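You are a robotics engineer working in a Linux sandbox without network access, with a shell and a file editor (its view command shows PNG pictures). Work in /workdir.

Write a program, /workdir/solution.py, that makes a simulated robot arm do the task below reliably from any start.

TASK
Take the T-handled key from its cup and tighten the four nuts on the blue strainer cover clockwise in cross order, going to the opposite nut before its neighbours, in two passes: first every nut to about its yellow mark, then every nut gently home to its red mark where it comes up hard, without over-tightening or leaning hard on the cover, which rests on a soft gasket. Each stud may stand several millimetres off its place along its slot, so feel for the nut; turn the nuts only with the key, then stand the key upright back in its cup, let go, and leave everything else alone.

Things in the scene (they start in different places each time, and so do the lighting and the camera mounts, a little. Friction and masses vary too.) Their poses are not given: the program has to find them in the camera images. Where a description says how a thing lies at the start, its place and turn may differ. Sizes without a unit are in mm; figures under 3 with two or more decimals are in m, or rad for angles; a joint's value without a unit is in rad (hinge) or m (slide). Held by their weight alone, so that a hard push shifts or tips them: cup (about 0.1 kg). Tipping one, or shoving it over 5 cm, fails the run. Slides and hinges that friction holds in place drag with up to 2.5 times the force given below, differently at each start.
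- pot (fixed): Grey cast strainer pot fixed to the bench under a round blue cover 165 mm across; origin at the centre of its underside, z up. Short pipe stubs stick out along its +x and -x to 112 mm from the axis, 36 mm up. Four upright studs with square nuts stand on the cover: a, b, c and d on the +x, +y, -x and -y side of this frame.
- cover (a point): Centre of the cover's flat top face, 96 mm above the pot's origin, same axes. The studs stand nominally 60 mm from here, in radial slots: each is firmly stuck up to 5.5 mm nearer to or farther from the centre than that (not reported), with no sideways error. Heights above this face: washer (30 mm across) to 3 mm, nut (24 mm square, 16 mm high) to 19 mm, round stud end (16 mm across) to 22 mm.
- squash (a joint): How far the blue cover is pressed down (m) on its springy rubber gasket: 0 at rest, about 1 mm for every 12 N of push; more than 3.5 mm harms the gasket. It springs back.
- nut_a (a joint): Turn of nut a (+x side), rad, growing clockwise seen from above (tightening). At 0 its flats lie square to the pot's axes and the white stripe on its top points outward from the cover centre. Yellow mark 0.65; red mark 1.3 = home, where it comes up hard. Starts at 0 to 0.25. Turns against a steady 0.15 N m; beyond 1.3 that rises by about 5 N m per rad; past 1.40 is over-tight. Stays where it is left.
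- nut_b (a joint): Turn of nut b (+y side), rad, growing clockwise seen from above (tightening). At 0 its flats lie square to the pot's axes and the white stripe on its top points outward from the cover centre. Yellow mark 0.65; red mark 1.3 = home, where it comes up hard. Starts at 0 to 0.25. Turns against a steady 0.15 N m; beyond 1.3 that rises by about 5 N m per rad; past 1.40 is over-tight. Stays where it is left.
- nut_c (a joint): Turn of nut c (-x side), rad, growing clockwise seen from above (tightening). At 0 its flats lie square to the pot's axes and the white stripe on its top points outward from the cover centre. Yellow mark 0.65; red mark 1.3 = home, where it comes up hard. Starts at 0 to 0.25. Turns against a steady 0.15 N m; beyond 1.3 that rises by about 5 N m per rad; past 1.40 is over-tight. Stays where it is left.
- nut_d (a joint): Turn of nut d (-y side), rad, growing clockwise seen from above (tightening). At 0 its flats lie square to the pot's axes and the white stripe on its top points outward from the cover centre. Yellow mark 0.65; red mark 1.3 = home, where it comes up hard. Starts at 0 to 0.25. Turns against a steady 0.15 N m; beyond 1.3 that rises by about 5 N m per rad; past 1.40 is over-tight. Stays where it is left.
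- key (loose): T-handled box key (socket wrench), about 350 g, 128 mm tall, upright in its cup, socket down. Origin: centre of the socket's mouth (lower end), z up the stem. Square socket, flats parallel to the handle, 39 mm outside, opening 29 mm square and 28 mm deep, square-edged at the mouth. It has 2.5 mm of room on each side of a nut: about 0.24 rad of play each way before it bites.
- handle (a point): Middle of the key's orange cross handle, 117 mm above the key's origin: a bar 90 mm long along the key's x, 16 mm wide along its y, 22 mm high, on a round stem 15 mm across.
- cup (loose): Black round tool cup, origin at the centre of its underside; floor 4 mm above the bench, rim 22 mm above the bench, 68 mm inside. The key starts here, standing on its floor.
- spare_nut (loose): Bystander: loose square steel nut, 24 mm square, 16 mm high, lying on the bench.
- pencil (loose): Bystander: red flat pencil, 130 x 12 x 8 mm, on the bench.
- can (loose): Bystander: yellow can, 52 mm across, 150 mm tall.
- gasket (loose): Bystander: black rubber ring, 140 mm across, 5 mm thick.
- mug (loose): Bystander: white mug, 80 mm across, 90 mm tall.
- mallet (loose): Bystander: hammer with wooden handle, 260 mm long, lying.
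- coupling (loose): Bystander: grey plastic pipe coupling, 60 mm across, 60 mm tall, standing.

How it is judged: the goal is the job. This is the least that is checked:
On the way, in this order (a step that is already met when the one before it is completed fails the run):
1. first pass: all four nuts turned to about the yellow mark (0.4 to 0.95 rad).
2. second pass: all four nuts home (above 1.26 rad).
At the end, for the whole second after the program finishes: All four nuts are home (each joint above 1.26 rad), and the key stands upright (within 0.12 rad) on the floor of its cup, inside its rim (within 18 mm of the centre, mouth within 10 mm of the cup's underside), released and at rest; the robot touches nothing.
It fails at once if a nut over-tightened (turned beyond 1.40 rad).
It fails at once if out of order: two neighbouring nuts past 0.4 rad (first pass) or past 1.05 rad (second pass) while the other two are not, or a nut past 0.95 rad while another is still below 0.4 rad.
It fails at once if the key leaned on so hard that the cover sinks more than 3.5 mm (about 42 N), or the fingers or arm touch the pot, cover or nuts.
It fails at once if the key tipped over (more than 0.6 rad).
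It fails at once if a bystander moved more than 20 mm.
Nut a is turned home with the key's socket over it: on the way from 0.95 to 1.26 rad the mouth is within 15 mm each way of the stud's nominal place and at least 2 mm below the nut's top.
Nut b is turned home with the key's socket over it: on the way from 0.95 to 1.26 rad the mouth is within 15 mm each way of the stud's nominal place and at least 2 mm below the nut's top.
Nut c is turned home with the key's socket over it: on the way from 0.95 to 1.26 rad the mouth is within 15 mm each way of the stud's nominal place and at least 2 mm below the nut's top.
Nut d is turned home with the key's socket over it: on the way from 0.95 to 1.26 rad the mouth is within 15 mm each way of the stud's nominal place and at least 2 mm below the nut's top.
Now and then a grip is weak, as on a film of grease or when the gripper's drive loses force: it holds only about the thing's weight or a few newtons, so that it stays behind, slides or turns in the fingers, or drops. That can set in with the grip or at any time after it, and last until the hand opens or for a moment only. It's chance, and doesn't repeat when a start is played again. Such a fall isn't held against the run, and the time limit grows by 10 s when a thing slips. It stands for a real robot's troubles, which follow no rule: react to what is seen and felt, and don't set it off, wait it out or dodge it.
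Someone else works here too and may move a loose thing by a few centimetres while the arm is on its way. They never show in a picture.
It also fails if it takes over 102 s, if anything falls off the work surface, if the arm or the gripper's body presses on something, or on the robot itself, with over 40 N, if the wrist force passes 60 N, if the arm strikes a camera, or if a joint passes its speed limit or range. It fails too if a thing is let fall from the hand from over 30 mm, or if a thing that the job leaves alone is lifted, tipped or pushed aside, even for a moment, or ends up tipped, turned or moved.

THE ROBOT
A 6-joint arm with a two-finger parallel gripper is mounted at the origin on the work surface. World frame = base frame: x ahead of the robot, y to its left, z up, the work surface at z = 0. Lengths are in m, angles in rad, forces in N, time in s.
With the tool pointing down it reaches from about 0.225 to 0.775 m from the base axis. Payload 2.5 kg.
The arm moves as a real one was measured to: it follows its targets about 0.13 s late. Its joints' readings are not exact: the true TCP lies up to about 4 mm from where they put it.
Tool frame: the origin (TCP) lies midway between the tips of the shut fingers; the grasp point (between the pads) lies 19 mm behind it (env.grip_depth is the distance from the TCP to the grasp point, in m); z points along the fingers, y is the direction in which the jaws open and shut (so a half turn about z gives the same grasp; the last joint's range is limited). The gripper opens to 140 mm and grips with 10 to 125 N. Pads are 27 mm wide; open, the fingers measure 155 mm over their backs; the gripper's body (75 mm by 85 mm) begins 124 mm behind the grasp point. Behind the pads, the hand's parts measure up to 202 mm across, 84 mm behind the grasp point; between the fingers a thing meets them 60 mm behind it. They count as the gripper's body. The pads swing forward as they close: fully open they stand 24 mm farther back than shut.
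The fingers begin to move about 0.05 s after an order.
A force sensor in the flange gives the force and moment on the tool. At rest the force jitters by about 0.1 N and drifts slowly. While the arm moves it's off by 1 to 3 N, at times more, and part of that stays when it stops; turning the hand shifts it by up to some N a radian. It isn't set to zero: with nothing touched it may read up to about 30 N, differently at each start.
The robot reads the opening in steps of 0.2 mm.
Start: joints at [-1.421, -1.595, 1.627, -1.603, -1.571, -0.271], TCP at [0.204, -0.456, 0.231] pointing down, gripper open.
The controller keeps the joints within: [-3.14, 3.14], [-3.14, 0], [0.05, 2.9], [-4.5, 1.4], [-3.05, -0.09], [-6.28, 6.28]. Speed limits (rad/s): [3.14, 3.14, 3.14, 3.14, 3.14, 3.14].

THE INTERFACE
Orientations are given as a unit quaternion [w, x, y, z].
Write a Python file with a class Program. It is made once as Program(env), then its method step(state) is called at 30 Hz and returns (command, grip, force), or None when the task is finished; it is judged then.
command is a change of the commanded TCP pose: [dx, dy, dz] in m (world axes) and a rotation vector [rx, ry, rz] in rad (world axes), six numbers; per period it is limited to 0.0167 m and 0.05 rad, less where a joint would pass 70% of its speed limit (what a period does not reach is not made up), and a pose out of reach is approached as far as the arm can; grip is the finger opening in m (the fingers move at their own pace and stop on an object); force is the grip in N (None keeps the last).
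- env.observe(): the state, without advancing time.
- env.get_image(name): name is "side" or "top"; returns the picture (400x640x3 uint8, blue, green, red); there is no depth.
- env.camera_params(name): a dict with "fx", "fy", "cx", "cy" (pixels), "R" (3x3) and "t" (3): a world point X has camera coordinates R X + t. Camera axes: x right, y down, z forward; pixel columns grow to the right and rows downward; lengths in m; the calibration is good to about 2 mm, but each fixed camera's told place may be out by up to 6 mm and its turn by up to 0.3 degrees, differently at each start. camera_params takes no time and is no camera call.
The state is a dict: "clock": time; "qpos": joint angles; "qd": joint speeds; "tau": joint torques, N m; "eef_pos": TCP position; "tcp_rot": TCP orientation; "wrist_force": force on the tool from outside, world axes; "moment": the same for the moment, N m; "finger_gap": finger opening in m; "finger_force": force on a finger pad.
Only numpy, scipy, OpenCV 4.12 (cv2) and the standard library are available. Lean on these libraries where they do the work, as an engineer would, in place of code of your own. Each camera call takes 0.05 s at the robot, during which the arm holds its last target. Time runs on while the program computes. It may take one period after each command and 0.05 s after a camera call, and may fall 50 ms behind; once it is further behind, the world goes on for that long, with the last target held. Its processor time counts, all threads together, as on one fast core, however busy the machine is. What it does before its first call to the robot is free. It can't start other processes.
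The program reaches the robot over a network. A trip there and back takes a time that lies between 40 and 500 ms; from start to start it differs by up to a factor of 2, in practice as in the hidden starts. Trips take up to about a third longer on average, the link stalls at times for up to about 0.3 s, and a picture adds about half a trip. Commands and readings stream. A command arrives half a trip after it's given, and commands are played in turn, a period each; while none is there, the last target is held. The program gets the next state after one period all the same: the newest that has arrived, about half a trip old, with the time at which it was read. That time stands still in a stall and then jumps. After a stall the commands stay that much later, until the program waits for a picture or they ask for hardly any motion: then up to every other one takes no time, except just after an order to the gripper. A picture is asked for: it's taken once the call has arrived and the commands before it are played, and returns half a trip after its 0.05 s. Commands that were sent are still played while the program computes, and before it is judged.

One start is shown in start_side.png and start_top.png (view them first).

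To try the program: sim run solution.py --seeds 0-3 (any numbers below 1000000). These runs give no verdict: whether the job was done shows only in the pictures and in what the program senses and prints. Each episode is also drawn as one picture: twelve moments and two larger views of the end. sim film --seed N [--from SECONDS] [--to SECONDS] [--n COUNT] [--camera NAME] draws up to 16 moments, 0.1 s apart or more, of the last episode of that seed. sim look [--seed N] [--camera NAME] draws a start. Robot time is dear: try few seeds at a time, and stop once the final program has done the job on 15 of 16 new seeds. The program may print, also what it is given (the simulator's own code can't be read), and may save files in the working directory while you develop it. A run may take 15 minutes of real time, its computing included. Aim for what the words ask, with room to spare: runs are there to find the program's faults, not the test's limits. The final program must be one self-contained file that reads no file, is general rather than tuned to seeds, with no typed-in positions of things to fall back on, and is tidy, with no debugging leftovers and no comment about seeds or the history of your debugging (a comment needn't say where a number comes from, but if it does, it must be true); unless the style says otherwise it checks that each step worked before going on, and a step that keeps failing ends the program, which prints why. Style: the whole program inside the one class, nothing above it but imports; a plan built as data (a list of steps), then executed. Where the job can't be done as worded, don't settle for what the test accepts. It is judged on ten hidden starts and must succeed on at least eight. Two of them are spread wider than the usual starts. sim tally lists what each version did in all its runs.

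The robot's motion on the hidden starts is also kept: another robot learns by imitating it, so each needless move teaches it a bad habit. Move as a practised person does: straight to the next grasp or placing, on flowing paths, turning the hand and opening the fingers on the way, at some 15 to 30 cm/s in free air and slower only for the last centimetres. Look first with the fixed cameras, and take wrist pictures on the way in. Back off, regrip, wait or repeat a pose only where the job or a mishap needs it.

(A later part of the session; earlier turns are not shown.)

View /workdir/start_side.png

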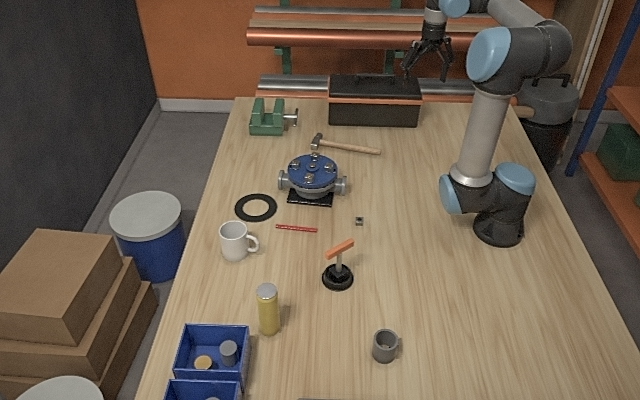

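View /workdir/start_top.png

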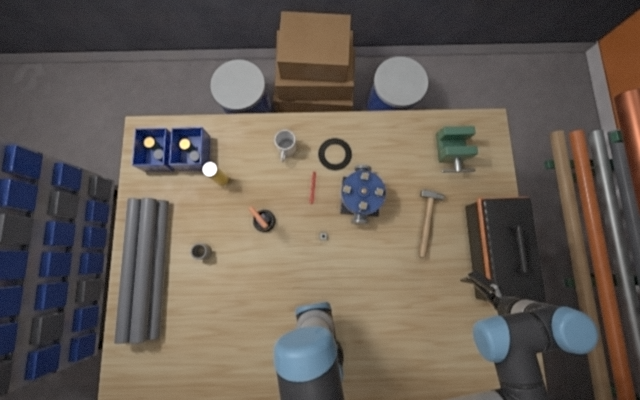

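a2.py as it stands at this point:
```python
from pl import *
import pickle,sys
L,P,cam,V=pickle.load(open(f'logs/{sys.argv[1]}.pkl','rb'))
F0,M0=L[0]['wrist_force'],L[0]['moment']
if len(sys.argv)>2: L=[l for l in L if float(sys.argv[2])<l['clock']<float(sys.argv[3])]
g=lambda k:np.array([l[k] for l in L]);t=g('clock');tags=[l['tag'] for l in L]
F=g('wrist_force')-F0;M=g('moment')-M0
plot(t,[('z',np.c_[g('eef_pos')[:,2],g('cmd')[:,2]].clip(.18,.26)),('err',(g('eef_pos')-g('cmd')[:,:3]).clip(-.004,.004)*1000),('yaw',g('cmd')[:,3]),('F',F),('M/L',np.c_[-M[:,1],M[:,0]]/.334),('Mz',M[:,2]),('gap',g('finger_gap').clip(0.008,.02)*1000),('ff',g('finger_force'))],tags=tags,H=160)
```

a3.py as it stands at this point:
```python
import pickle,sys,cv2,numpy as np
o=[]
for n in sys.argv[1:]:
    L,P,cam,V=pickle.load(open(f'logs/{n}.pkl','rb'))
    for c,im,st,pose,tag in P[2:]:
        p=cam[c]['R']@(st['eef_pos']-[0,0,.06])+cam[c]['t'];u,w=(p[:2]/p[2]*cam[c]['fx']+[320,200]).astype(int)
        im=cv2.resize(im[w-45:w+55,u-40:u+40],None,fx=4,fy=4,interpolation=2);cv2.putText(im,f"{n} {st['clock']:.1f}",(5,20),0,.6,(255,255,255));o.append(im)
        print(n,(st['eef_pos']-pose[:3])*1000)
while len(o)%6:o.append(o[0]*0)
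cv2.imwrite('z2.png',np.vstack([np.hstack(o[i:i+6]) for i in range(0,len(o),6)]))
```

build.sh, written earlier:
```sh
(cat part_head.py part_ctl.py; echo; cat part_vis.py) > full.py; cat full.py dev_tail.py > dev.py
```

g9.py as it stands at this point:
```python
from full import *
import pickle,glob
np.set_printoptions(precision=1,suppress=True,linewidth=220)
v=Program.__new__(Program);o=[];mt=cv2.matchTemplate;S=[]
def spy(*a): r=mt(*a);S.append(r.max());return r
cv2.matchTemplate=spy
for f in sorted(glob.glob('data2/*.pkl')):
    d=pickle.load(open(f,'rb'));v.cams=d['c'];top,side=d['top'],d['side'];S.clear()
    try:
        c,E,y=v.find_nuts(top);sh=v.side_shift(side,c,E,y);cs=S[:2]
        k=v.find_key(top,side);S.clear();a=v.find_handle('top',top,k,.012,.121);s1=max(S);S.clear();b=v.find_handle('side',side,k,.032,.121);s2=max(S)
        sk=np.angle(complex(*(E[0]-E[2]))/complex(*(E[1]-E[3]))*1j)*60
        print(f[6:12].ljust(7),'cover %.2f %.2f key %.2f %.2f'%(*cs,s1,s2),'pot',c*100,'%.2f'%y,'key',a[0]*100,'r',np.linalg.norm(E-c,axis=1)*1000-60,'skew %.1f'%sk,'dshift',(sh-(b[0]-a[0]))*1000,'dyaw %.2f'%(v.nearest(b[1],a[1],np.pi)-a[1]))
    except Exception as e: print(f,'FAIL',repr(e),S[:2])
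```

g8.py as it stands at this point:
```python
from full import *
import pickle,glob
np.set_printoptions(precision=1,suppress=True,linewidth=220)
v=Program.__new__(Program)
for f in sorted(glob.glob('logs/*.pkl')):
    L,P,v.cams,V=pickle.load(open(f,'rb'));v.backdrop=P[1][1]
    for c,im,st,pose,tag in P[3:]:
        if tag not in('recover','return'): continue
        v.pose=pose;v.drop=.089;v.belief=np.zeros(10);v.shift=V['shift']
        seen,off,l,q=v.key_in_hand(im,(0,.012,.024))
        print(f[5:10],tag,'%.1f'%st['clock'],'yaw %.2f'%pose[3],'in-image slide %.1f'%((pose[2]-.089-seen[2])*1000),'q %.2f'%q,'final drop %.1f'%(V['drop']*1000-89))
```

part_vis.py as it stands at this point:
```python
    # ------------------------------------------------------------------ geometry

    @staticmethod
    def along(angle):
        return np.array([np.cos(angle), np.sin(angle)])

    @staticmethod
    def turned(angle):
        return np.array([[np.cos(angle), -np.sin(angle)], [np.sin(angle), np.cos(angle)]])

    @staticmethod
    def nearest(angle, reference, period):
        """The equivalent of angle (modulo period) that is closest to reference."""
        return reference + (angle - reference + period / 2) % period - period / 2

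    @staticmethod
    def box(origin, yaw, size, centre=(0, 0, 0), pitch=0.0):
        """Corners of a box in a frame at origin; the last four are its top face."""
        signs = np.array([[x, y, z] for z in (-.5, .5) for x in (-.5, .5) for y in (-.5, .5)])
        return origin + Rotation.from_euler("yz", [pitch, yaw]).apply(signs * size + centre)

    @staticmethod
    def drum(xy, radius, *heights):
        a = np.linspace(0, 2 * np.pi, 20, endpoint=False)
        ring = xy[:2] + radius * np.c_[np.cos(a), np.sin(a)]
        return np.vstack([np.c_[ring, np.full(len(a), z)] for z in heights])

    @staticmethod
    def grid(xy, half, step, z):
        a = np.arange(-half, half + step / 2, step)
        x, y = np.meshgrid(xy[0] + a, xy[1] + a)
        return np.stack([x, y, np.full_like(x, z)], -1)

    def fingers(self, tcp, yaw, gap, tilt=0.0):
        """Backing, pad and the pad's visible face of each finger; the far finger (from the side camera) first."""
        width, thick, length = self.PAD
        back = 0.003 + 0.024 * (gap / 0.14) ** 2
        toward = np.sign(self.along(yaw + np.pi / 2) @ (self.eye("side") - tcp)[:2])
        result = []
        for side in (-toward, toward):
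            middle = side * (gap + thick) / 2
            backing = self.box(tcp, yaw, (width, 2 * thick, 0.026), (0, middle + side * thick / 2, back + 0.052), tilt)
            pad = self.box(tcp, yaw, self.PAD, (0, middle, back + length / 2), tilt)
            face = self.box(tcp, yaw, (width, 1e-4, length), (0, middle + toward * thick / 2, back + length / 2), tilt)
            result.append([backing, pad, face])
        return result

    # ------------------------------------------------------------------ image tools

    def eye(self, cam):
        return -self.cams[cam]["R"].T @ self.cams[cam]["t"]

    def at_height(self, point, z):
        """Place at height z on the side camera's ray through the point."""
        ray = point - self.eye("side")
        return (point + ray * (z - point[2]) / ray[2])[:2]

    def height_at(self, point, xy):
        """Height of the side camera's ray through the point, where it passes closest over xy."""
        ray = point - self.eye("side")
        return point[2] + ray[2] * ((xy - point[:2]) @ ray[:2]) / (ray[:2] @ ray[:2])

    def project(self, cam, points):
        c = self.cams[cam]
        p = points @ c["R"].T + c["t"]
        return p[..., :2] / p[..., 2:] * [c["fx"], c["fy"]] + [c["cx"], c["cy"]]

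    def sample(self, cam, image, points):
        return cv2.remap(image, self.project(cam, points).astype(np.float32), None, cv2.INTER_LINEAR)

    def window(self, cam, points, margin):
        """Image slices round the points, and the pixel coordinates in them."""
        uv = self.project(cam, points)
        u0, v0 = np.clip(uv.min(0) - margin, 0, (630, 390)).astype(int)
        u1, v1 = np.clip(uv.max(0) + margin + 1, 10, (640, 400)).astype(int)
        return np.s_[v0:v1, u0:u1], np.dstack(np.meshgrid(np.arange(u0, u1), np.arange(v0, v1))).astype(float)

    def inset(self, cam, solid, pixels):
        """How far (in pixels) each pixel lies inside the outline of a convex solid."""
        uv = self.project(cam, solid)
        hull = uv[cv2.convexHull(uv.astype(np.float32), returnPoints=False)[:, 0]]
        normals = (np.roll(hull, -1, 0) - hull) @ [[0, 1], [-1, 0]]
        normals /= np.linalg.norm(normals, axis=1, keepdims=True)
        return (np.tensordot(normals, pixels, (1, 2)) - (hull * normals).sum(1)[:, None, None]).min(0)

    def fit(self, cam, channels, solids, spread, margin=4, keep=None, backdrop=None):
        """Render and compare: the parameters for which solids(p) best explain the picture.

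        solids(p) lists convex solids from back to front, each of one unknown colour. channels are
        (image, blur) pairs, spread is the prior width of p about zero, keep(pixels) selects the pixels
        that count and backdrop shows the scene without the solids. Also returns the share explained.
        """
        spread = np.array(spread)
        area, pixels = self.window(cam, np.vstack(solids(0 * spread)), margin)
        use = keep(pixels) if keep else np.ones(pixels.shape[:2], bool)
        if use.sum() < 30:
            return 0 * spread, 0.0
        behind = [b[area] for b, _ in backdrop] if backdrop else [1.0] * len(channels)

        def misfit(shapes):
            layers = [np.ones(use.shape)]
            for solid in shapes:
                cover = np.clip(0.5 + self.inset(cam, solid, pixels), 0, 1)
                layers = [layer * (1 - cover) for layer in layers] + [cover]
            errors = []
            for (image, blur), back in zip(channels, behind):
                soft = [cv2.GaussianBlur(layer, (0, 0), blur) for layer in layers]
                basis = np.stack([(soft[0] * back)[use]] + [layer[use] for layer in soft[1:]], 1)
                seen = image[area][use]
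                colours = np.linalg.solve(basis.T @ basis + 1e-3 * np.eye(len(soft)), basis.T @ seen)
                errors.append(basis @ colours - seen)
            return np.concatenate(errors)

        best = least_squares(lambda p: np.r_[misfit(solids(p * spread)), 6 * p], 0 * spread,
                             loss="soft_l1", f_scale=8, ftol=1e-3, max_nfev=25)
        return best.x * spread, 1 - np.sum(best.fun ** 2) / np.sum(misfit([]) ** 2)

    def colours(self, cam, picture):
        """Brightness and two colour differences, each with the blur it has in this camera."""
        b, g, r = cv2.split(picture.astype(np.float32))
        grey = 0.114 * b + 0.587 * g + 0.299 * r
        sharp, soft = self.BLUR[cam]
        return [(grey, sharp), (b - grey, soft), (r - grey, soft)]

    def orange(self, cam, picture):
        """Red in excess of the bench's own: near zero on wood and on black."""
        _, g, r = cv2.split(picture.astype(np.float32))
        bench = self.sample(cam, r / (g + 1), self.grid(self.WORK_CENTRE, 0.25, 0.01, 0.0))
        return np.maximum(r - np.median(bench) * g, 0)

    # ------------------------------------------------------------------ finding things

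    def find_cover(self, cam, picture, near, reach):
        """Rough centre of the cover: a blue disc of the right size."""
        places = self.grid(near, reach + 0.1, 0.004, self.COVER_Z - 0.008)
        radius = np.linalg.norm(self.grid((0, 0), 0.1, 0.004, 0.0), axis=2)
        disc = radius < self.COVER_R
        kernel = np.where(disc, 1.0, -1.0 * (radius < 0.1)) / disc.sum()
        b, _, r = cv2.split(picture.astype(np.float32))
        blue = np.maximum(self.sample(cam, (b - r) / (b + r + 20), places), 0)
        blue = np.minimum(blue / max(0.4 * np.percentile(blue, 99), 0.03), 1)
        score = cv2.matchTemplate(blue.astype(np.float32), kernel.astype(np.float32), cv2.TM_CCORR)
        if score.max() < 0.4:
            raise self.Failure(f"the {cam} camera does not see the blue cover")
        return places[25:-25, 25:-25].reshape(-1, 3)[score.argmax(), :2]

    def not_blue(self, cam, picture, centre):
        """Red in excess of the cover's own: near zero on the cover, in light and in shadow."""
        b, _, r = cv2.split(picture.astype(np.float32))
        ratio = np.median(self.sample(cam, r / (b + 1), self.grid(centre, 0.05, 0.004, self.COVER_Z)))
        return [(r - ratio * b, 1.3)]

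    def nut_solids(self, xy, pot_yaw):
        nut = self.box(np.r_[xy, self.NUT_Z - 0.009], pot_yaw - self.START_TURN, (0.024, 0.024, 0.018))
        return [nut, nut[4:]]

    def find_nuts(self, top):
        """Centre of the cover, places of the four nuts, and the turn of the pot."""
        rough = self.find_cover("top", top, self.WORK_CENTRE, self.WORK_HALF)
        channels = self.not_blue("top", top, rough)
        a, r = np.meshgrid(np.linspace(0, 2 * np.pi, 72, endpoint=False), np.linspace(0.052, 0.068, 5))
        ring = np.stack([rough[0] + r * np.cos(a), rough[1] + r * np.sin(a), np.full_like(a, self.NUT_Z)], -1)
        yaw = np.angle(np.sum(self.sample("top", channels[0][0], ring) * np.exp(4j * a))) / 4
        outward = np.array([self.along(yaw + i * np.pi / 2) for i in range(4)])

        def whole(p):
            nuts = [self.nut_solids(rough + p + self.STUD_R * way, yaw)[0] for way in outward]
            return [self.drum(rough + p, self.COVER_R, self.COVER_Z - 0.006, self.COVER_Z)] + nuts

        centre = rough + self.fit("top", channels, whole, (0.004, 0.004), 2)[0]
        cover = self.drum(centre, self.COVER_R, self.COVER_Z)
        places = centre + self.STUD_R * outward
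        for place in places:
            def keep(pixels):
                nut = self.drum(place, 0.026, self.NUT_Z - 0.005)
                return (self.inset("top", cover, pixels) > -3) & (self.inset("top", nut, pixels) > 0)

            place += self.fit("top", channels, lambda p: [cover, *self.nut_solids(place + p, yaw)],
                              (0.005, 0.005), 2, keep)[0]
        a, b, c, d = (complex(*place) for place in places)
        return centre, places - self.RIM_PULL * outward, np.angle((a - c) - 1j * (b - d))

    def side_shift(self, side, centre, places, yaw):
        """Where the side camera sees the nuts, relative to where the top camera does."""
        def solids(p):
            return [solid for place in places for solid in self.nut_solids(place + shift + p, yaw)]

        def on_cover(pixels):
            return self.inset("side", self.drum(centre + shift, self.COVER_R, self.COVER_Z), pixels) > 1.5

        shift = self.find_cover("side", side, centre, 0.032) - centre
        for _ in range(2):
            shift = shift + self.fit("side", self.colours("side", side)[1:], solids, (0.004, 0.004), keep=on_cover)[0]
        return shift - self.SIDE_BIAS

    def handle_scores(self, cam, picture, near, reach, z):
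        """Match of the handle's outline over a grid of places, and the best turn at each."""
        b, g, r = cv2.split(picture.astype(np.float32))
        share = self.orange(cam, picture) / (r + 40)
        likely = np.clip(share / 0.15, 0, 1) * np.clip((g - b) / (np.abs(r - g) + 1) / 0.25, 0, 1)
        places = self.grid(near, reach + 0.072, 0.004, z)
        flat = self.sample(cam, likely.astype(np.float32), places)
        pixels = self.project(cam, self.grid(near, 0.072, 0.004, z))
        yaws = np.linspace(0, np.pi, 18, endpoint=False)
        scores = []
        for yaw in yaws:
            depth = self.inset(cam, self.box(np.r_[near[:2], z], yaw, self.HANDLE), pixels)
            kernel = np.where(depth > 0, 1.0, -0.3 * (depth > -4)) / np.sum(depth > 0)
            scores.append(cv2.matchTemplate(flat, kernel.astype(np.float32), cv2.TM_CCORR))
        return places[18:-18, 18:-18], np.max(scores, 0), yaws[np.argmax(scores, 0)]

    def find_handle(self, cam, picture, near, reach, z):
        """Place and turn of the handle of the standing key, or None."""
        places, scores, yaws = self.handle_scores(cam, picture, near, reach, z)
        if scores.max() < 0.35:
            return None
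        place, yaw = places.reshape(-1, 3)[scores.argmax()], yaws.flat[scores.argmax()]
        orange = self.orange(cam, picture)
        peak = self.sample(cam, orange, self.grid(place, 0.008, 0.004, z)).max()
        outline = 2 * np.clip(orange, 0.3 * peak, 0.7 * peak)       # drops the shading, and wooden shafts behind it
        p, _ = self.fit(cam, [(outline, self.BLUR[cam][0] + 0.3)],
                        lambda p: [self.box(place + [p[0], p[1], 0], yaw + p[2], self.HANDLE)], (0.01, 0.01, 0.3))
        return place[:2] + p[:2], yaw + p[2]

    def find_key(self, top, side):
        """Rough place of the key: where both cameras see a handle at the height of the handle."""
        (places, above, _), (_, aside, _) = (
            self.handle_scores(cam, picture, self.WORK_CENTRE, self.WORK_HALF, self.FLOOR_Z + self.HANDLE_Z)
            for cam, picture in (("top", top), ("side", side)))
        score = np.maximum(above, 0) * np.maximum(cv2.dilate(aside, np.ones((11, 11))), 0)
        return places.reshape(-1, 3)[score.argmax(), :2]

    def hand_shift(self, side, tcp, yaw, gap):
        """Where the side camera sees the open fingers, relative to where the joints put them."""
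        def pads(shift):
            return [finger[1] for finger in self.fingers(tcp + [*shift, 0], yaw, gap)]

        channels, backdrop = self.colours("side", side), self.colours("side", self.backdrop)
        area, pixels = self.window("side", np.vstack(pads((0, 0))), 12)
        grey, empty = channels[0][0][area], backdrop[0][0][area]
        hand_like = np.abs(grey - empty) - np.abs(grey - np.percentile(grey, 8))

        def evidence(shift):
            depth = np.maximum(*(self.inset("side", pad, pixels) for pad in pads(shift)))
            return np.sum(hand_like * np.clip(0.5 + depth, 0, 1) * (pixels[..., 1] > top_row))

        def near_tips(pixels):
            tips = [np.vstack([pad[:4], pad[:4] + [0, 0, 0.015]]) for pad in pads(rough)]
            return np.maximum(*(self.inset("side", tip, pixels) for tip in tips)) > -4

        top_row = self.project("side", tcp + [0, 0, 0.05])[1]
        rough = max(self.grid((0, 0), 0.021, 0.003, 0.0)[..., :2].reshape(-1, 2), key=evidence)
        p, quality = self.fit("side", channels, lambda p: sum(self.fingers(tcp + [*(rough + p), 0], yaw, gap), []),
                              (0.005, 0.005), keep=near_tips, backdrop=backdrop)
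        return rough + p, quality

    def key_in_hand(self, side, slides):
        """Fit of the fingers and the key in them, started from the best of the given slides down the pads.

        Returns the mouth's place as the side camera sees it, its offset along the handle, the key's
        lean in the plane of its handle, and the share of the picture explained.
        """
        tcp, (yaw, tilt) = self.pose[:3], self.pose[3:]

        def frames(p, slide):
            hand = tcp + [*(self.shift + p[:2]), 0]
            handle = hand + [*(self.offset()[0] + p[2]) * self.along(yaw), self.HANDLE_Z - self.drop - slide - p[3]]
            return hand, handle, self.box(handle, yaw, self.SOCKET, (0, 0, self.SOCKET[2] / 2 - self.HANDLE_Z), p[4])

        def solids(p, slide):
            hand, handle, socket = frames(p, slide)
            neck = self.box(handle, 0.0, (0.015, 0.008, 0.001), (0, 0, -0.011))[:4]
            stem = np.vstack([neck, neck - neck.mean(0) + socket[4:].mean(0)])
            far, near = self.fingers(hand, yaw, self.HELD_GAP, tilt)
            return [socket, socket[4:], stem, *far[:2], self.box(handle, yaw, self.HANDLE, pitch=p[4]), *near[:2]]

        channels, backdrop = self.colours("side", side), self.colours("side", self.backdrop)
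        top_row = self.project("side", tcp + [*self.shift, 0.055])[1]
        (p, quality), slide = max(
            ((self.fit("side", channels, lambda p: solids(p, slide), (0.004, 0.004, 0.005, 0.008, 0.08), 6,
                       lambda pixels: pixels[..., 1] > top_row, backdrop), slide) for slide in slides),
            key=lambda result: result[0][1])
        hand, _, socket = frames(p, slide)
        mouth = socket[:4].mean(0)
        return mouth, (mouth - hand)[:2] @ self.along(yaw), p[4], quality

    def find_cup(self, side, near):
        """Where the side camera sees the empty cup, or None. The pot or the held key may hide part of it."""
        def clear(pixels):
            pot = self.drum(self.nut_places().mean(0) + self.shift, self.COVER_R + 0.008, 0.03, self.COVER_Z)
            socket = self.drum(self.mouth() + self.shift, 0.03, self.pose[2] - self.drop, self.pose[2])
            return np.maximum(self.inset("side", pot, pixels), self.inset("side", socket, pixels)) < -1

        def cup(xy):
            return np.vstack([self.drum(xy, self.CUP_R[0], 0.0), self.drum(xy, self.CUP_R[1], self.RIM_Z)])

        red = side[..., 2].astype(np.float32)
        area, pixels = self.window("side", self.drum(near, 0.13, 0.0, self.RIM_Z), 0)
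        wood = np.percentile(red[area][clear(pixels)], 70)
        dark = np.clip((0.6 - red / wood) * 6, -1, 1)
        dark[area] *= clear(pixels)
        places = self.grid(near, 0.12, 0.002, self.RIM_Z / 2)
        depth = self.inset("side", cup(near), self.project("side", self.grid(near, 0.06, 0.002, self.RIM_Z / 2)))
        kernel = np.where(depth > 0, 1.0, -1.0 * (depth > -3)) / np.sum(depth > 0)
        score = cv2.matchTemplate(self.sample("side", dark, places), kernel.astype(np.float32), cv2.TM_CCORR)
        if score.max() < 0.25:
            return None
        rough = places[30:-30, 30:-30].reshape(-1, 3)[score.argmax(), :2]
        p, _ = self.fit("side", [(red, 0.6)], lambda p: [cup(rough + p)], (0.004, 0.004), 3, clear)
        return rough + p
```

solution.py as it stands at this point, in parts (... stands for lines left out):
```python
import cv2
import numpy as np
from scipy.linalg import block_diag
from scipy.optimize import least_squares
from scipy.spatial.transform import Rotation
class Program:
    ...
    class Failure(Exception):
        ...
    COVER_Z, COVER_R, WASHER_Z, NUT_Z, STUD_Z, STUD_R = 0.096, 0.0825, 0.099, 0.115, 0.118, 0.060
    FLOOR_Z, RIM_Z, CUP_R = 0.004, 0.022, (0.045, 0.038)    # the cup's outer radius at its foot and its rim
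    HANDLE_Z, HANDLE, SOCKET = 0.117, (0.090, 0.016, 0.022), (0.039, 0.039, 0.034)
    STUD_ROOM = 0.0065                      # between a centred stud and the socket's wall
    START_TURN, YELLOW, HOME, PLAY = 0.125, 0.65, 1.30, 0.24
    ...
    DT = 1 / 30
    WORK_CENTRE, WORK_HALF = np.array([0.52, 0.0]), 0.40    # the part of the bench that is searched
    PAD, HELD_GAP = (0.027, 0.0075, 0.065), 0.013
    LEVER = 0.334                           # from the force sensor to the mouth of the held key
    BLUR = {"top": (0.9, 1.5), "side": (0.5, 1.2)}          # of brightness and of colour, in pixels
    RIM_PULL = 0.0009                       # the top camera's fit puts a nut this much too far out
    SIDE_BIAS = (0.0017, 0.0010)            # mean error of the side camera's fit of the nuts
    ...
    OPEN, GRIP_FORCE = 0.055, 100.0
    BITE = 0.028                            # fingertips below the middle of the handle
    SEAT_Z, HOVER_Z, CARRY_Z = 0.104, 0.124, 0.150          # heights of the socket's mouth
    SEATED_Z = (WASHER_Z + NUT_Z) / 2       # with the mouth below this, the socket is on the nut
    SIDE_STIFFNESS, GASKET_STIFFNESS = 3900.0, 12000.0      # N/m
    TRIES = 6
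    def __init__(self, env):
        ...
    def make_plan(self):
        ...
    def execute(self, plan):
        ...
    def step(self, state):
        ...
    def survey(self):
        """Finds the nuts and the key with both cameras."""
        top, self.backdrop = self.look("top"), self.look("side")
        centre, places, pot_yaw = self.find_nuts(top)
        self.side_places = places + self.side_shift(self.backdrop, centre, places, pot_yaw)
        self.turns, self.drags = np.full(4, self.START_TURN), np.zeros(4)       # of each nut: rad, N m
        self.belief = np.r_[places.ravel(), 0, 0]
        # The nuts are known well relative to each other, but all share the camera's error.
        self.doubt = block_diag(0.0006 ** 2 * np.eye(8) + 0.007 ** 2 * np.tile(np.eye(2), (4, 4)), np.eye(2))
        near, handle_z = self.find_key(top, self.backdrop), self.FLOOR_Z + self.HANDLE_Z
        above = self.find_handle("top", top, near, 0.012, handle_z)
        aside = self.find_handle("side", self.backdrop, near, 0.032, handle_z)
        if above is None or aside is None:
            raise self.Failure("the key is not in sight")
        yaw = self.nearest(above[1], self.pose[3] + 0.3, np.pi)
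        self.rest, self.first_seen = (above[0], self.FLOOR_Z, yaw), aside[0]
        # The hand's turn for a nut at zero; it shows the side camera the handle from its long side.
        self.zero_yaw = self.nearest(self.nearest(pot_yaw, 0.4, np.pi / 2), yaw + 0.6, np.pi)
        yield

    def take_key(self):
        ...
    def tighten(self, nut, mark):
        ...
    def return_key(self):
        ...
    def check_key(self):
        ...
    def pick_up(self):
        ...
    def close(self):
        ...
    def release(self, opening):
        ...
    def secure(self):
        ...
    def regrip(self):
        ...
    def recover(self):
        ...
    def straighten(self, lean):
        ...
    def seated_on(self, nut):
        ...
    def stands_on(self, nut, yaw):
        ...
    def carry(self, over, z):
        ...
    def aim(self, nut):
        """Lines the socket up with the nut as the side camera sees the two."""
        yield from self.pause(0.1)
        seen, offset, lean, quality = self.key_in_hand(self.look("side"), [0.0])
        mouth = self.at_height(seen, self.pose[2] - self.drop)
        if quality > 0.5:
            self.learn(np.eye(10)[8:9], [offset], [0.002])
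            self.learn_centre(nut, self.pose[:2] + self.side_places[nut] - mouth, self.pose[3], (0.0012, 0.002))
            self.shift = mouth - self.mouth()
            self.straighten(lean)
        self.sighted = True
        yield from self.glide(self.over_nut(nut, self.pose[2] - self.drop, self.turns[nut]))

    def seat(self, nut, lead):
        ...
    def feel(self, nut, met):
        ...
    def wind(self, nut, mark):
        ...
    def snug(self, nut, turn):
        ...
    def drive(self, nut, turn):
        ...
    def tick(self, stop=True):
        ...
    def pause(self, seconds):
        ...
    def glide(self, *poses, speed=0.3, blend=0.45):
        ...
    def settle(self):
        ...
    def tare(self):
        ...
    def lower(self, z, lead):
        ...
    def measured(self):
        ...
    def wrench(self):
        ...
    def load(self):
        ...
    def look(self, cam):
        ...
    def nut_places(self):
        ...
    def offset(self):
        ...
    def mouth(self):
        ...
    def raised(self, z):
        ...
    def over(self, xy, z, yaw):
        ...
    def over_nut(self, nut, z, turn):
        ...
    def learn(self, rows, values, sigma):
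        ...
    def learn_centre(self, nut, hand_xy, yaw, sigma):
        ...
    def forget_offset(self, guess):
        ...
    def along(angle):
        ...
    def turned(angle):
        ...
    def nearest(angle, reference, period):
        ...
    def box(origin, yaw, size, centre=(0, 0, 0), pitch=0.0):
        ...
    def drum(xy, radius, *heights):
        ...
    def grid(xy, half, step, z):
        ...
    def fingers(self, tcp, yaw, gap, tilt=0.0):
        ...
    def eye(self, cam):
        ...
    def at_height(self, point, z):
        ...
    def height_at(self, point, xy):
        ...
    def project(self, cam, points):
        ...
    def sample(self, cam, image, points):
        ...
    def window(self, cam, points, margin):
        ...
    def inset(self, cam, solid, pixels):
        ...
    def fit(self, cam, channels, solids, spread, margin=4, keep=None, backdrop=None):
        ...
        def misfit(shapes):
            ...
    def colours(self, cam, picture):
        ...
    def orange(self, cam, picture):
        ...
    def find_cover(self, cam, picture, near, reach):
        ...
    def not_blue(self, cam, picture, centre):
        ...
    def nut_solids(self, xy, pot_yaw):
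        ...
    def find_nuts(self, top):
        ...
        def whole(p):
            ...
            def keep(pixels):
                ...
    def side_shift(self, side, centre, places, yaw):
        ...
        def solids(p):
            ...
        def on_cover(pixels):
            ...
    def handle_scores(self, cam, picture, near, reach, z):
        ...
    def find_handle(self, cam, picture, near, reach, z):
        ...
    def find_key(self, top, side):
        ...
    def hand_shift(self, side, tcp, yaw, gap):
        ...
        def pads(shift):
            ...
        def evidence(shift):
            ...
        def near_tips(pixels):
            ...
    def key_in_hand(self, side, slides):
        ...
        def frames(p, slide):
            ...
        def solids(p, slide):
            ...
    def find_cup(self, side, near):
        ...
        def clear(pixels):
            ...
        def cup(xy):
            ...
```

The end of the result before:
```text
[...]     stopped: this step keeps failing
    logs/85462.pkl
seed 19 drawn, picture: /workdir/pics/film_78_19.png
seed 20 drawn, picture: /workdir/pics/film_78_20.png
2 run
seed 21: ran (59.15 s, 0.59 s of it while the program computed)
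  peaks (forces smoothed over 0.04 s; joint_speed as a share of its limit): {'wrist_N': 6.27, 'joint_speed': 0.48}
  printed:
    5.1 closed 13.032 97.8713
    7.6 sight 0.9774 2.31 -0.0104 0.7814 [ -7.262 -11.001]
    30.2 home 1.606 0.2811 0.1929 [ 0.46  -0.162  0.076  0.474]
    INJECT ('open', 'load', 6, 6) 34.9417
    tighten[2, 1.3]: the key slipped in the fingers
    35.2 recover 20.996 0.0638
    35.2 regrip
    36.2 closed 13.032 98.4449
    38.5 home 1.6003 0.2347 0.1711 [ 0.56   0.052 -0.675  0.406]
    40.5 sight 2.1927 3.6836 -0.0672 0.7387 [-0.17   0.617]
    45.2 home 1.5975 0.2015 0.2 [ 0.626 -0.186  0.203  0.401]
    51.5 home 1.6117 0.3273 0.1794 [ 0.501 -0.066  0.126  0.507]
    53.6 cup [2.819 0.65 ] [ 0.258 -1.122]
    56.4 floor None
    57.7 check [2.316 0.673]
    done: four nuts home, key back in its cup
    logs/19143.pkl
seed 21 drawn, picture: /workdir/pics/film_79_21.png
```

```bash
cd /workdir; python3 a2.py 85462 4 48; python3 a3.py 85462 >/dev/null; sed -i "s/'r',np.linalg.norm(E-c,axis=1)\*1000-60/'r',np.linalg.norm(E-cc,axis=1)*1000-60,'dc',(c-cc)*1000/; s/^        sk=/        ax=v.along(y);ay=v.along(y+np.pi\/2);cc=ax*((E[1]+E[3])@ax\/2)+ay*((E[0]+E[2])@ay\/2);sk=/" g9.py; python3 g9.py | sed 's/cover.*\] r/r/; s/dshift.*//' | head -36
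```

View /workdir/z.png

View /workdir/z2.png

```text
109968  r [-4.3  4.5  0.9 -4.7] dc [-0.9  2. ] skew 0.4 
14062.  r [-3.3  1.5  3.5 -4.7] dc [-2.9 -0.6] skew -0.2 
174164  r [ 4.7  4.4  1.3 -4.8] dc [-2.9  2.5] skew -0.3 
181814  r [ 1.9  2.7 -1.9  3.3] dc [-2.2  4.5] skew 0.3 
19071.  r [-0.5 -4.4  1.3 -4. ] dc [-1.3  4.3] skew 0.3 
209780  r [ 0.3 -4.6 -4.6  1.8] dc [-2.2 -2.1] skew 0.8 
22189.  r [ 1.8  1.2 -4.2  3.1] dc [ 0.  -2.9] skew 0.2 
256126  r [1.6 3.6 1.1 5.4] dc [-0.3  0.2] skew 0.0 
276606  r [-0.  -2.6  1.8 -2.7] dc [-0.7  2.8] skew 0.2 
285462  r [-1.8  1.8 -2.3  0.2] dc [0.7 2.6] skew 0.0 
329780  r [ 0.1  2.7 -0.2  6. ] dc [-0.3 -3.3] skew -0.0 
338565  r [-3.1  2.9 -0.  -3.8] dc [-1.8  0.3] skew 0.5 
367876  r [-5.2 -1.9 -4.8  6.6] dc [-1.   0.2] skew -0.5 
403624  r [ 3.  -5.1 -5.4  5.3] dc [-1.5  1.7] skew -0.4 
444362  r [ 3.5 -3.8  3.2  4.4] dc [ 0.3 -1.2] skew 0.0 
481938  r [-4.2  2.1  2.5 -1.4] dc [-1.7 -2.5] skew 0.5 
491474  r [-0.5  0.1  2.9  2.3] dc [-2.4 -3. ] skew 0.6 
516673  r [-3.4 -0.3  1.8  1.5] dc [-1.7  2.4] skew -0.2 
519919  r [-4.2 -0.8 -0.4  3.5] dc [-2.8 -0.7] skew -0.1 
526959  r [ 2.9  3.4  2.8 -4.3] dc [-2.4 -2.3] skew 1.3 
52819.  r [-3.1  4.6 -5.2  1.5] dc [-2.3  1. ] skew -0.4 
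544806  r [-2.8 -3.9  1.8  4.4] dc [-1.2 -2.4] skew 0.2 
577115  r [-4.2 -4.1  3.3 -4. ] dc [-1.2  1.4] skew -0.3 
586904  r [ 3.4 -1.   2.4 -1.5] dc [-3.2 -0.8] skew -0.7 
606328  r [-2.  -0.4 -4.5  3.8] dc [-2.3  0. ] skew -0.2 
682576  r [-4.4  4.4 -0.7 -1.2] dc [-3.   1.1] skew -0.8 
799139  r [-4.   1.5  2.4  4.5] dc [-2.5  0.4] skew -0.2 
841828  r [-4.6 -0.1 -1.6 -2.7] dc [-0.7  0.8] skew -0.2 
880217  r [-1.5 -5.6  3.6 -1.6] dc [-0.8 -3. ] skew -0.4 
922160  r [-2.7 -3.3  4.8  0.1] dc [-1.2 -2. ] skew 0.2 
962122  r [-2.8  1.  -5.   1.7] dc [-1.6 -1.8] skew 0.4 
963421  r [ 2.  -2.5  1.9  0.5] dc [ 0.8 -1.8] skew -0.1 
977055  r [ 0.9  2.6 -4.5  3.2] dc [-1.8  2. ] skew -0.1 
977238  r [-1.   0.4  2.8 -5.7] dc [-2.5  0. ] skew -0.7 
980446  r [-3.1  3.   0.2  0.2] dc [-1.   1.3] skew 0.1 
986051  r [-2.3  3.1  3.1 -5.8] dc [-1.9 -0.7] skew -0.4
```

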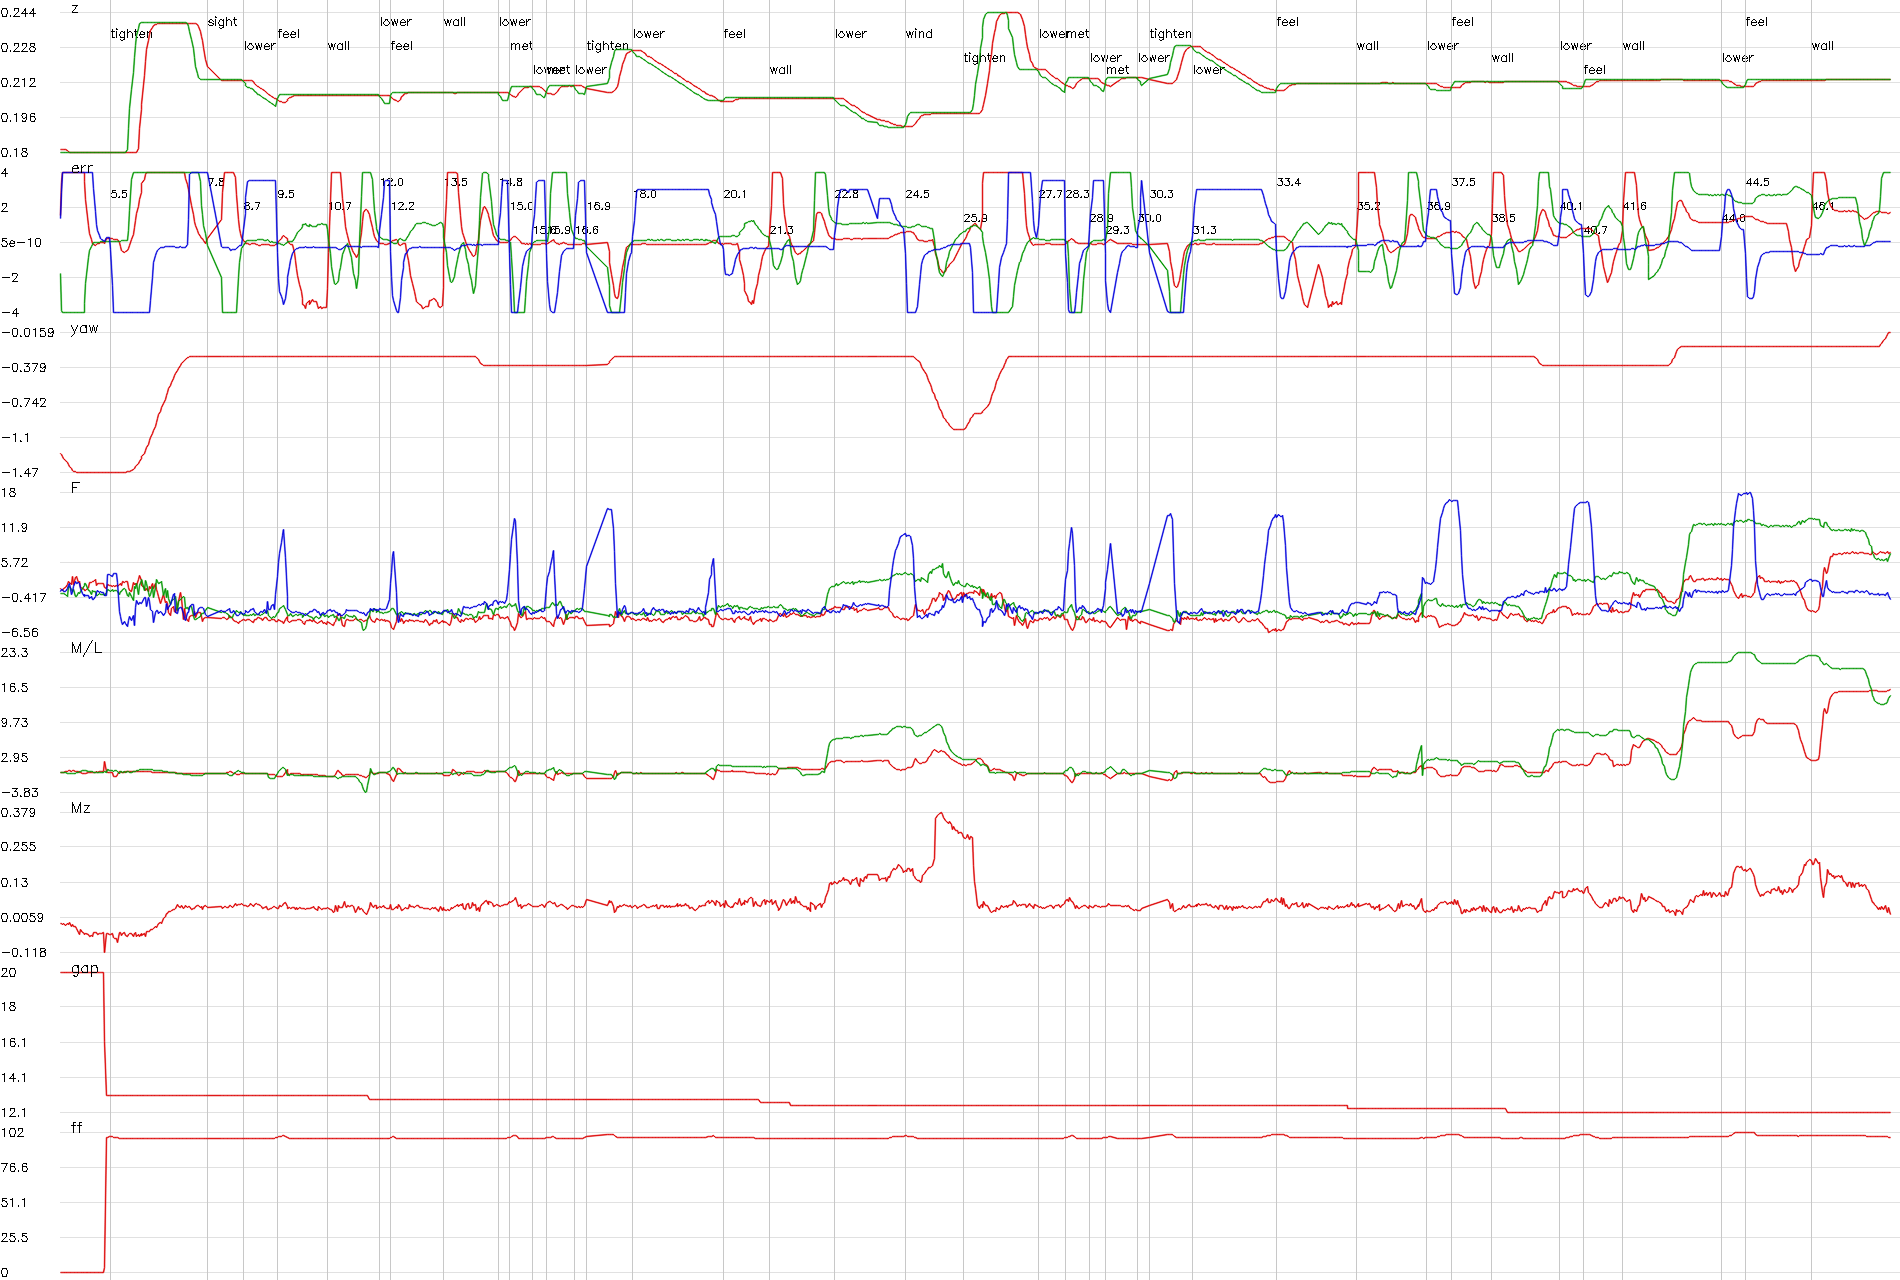

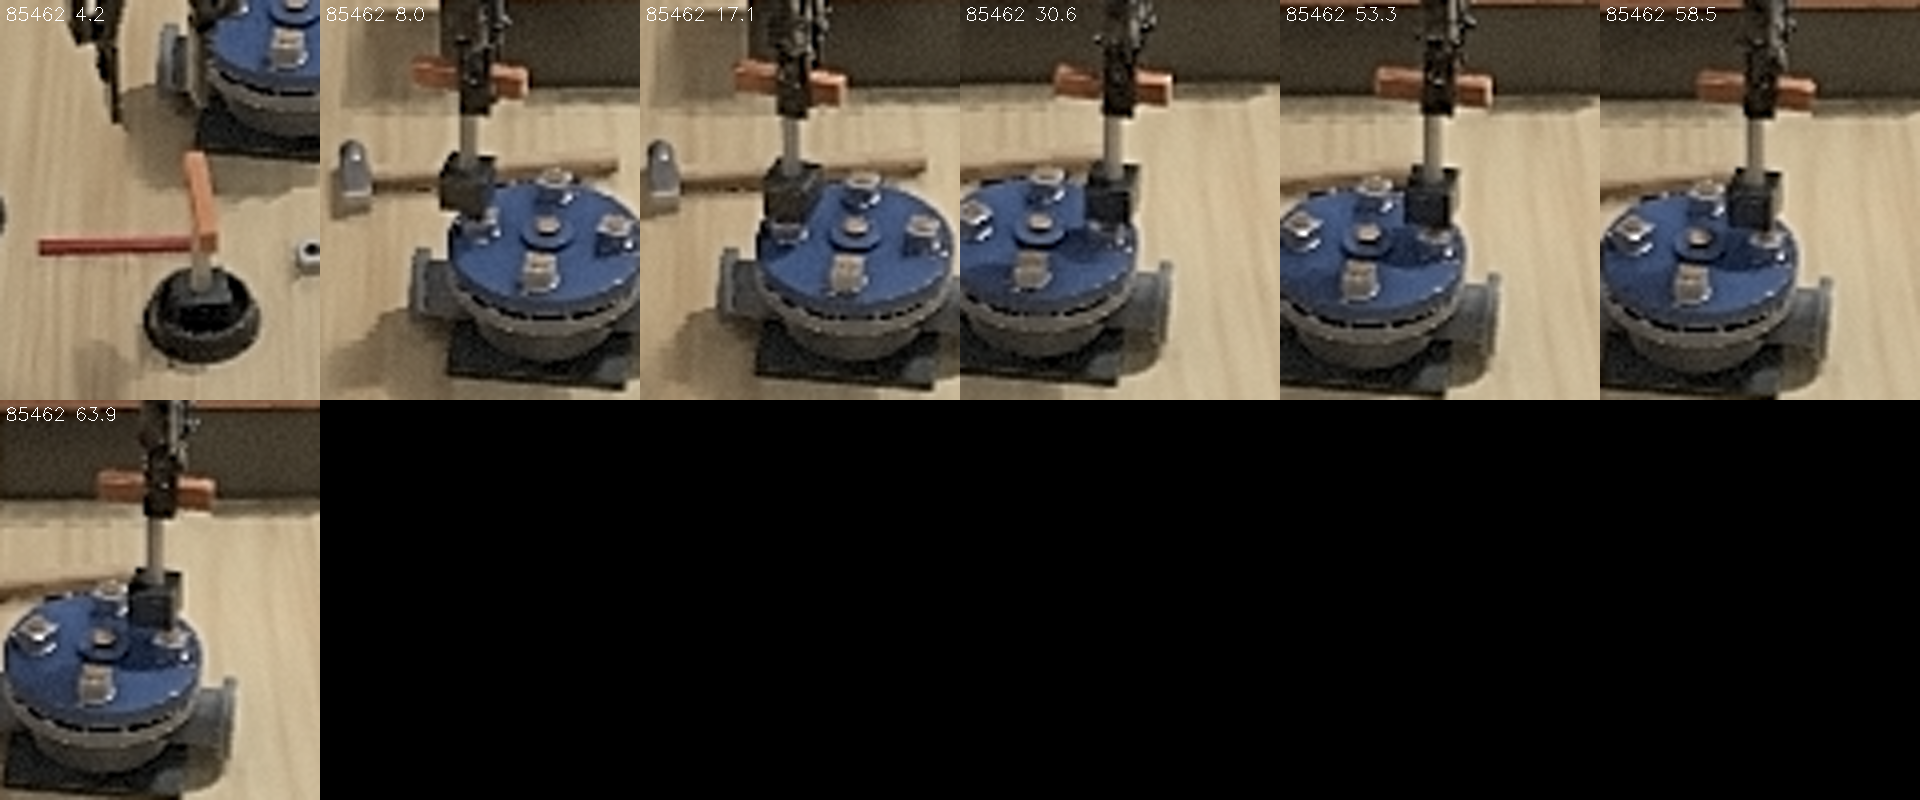

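```bash
cd /workdir; python3 - <<'E'
import pickle,glob,numpy as np
for f in sorted(glob.glob('logs/*.pkl')):
    L=pickle.load(open(f,'rb'))[0];o=[];prev=None
    for l in L:
        g=round(l['finger_gap']*1000,1) if l['grip']==0 and l['finger_force']>85 else None
        if g!=prev and g: o.append(f"{l['clock']:.1f}:{g}"+('*' if prev else ''))
        prev=g
    print(f[5:10],*o)
E
python3 - <<'E'
def rep(a,b):
    global s
    assert s.count(a)==1,(s.count(a),a); s=s.replace(a,b)
s=open('/workdir/part_vis.py').read()
a=s.index("\n        def whole(p):");b=s.index("    def side_shift")
s=s[:a]+'''        centre, places = rough, rough + self.STUD_R * outward
        for _ in range(3):
            places = np.array([self.fit_nut(channels, centre, place, yaw) for place in places])
            a, b, c, d = (complex(*place) for place in places)
            yaw = np.angle((a - c) - 1j * (b - d))
            axes = self.turned(yaw)         # the studs have no sideways error, so their lines cross at the centre
            local = places @ axes
            centre = axes @ [local[1::2, 0].mean(), local[::2, 1].mean()]
        return centre, places - self.RIM_PULL * outward, yaw

    def fit_nut(self, channels, centre, place, yaw):
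        cover = self.drum(centre, self.COVER_R, self.COVER_Z)

        def keep(pixels):
            nut = self.drum(place, 0.026, self.NUT_Z - 0.005)
            return (self.inset("top", cover, pixels) > -3) & (self.inset("top", nut, pixels) > 0)

        p, _ = self.fit("top", channels, lambda p: [cover, *self.nut_solids(place + p, yaw)], (0.005, 0.005), 2, keep)
        return place + p

'''+s[b:]
open('/workdir/part_vis.py','w').write(s)
E
cp full.py full_old.py; sh build.sh; cp logs/*.pkl gt/; rm gt/85462.pkl; cat > g10.py <<'E'
import pickle,glob,time,numpy as np,full,full_old
for M in(full_old,full):
  v=M.Program.__new__(M.Program);R=[];Tn=[];A=[];t=0
  for f in sorted(glob.glob('gt/*.pkl')):
    L,P,v.cams,V=pickle.load(open(f,'rb'));top,side=P[0][1],P[1][1];v.backdrop=side
    if len(L)<1500: continue
    t-=time.time();c,E,yaw=v.find_nuts(top);t+=time.time();sh=v.side_shift(side,c,E,yaw);T=V['belief'][:8].reshape(4,2)
    u=(T-np.roll(T,2,0));u/=np.linalg.norm(u,axis=1)[:,None];d=E-T-(E-T).mean(0)
    R+=list((d*u).sum(1)*1000);Tn+=list((d*u[:,::-1]*[1,-1]).sum(1)*1000);A.append((E+sh-V['side_places'])[0]*1000)
  print(len(R),np.round([np.mean(R),np.std(R),np.abs(R).max(),np.std(Tn),t/len(A)],2),np.mean(A,0),np.std(A,0))
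E
python3 g10.py; python3 g9.py | sed 's/cover.*\] r/r/; s/dshift.*//' | awk '{printf "%s | ",$0} NR%2==0{print ""}'
```

```text
12656 6.8:13.0
18267 6.8:13.0 42.6:13.0
18355 5.1:13.0 57.1:13.0
19143 5.0:13.0 36.1:13.4 36.2:13.0*
25776 5.7:13.0 7.6:11.8 10.6:11.4*
28830 5.0:13.0
32293 4.5:13.0
32829 5.2:13.0
33710 6.4:13.0 14.7:10.1 23.9:13.0
37903 3.9:13.0 51.4:11.9
41694 5.8:13.0 27.5:13.0
44134 6.8:13.0 20.0:13.2
46921 5.0:13.0 18.7:13.0 22.8:12.5 30.0:13.4 30.0:13.0*
54369 5.8:13.0 39.9:11.2 41.5:13.0
56096 5.9:13.0 11.1:13.0
69004 5.1:13.0
70213 4.6:13.0
71290 5.3:13.0 34.8:12.9
73745 4.4:13.0
80672 4.3:13.0
85462 5.4:13.0 11.7:12.9* 21.0:12.7* 21.8:12.5* 35.0:12.3* 38.9:12.1*
98779 5.7:13.0
84 [-0.11  0.44  1.3   0.38  0.32] [-1.05602997 -0.72974478] [1.30396831 1.69771563]
84 [-0.09  0.5   2.08  0.37  0.44] [-1.10073273 -0.85445787] [1.35440504 1.87332496]
109968  r [-4.2  4.5  0.9 -3.8] dc [ 0. -0.] skew 0.2  | 14062.  r [-3.   1.8  3.6 -4.9] dc [0. 0.] skew 0.1  | 
174164  r [ 4.7  4.4  1.4 -3.6] dc [ 0. -0.] skew -0.7  | 181814  r [ 2.1  2.4 -1.8  3.8] dc [ 0. -0.] skew -0.1  | 
19071.  r [-0.5 -4.2  1.4 -2.6] dc [0. 0.] skew 0.1  | 209780  r [-0.  -4.2 -4.9  1.4] dc [ 0. -0.] skew 0.7  | 
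22189.  r [ 1.7  1.7 -4.4  2.8] dc [ 0. -0.] skew 0.2  | 256126  r [1.4 3.7 1.  5.2] dc [-0. -0.] skew 0.1  | 
276606  r [-0.1 -2.7  1.9 -1. ] dc [-0.  0.] skew 0.0  | 285462  r [-1.8  1.5 -2.4  0.8] dc [ 0. -0.] skew 0.1  | 
329780  r [-0.   6.   0.   5.9] dc [ 0. -0.] skew 0.3  | 338565  r [-3.   3.1 -0.1 -3.6] dc [ 0. -0.] skew 0.4  | 
367876  r [-4.9 -1.9 -5.1  4.8] dc [ 0. -0.] skew -0.2  | 403624  r [ 1.9 -5.2 -5.3  5.6] dc [ 0. -0.] skew -0.2  | 
444362  r [ 3.1 -3.4  3.5  3.6] dc [0. 0.] skew 0.2  | 481938  r [-4.6  3.6  3.1 -2. ] dc [-0. -0.] skew 0.6  | 
491474  r [-0.5  0.7  2.8  2.3] dc [-0. -0.] skew 0.8  | 516673  r [-3.  -0.   1.7  1.4] dc [ 0. -0.] skew -0.7  | 
519919  r [-4.2 -0.8 -0.6  3.7] dc [-0.  0.] skew 0.0  | 526959  r [ 3.7  3.   2.5 -4.2] dc [0. 0.] skew 1.7  | 
52819.  r [-2.9  4.9 -5.3  2.9] dc [ 0. -0.] skew -0.5  | 544806  r [-2.7 -2.8  1.9  4.1] dc [0. 0.] skew 0.5  | 
577115  r [-4.3 -4.3  3.5 -3.8] dc [0. 0.] skew -0.2  | 586904  r [ 3.  -0.3  2.5 -1.6] dc [0. 0.] skew -0.5  | 
606328  r [-1.8 -0.1 -4.6  3.8] dc [0. 0.] skew -0.1  | 682576  r [-4.4  4.5 -0.8 -0.4] dc [-0. -0.] skew -0.8  | 
799139  r [-3.9  1.7  2.4  4.4] dc [0. 0.] skew -0.1  | 841828  r [-4.4 -0.2 -1.6 -2.6] dc [0. 0.] skew -0.2  | 
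880217  r [-2.  -4.4  4.  -2. ] dc [ 0. -0.] skew -0.4  | 922160  r [-2.9 -2.3  4.9 -0.3] dc [ 0. -0.] skew 0.3  | 
962122  r [-2.9  1.7 -5.   1.7] dc [-0.  0.] skew 0.4  | 963421  r [ 1.5 -1.9  2.2 -0. ] dc [ 0. -0.] skew -0.1  | 
977055  r [ 0.5  2.2 -4.8  3.5] dc [ 0. -0.] skew -0.1  | 977238  r [-1.   0.4  2.8 -5. ] dc [0. 0.] skew -1.0  | 
980446  r [-2.9  2.4  0.   0.6] dc [ 0. -0.] skew 0.1  | 986051  r [-1.2  3.7  3.1 -5.9] dc [-0. -0.] skew -0.6  |
```

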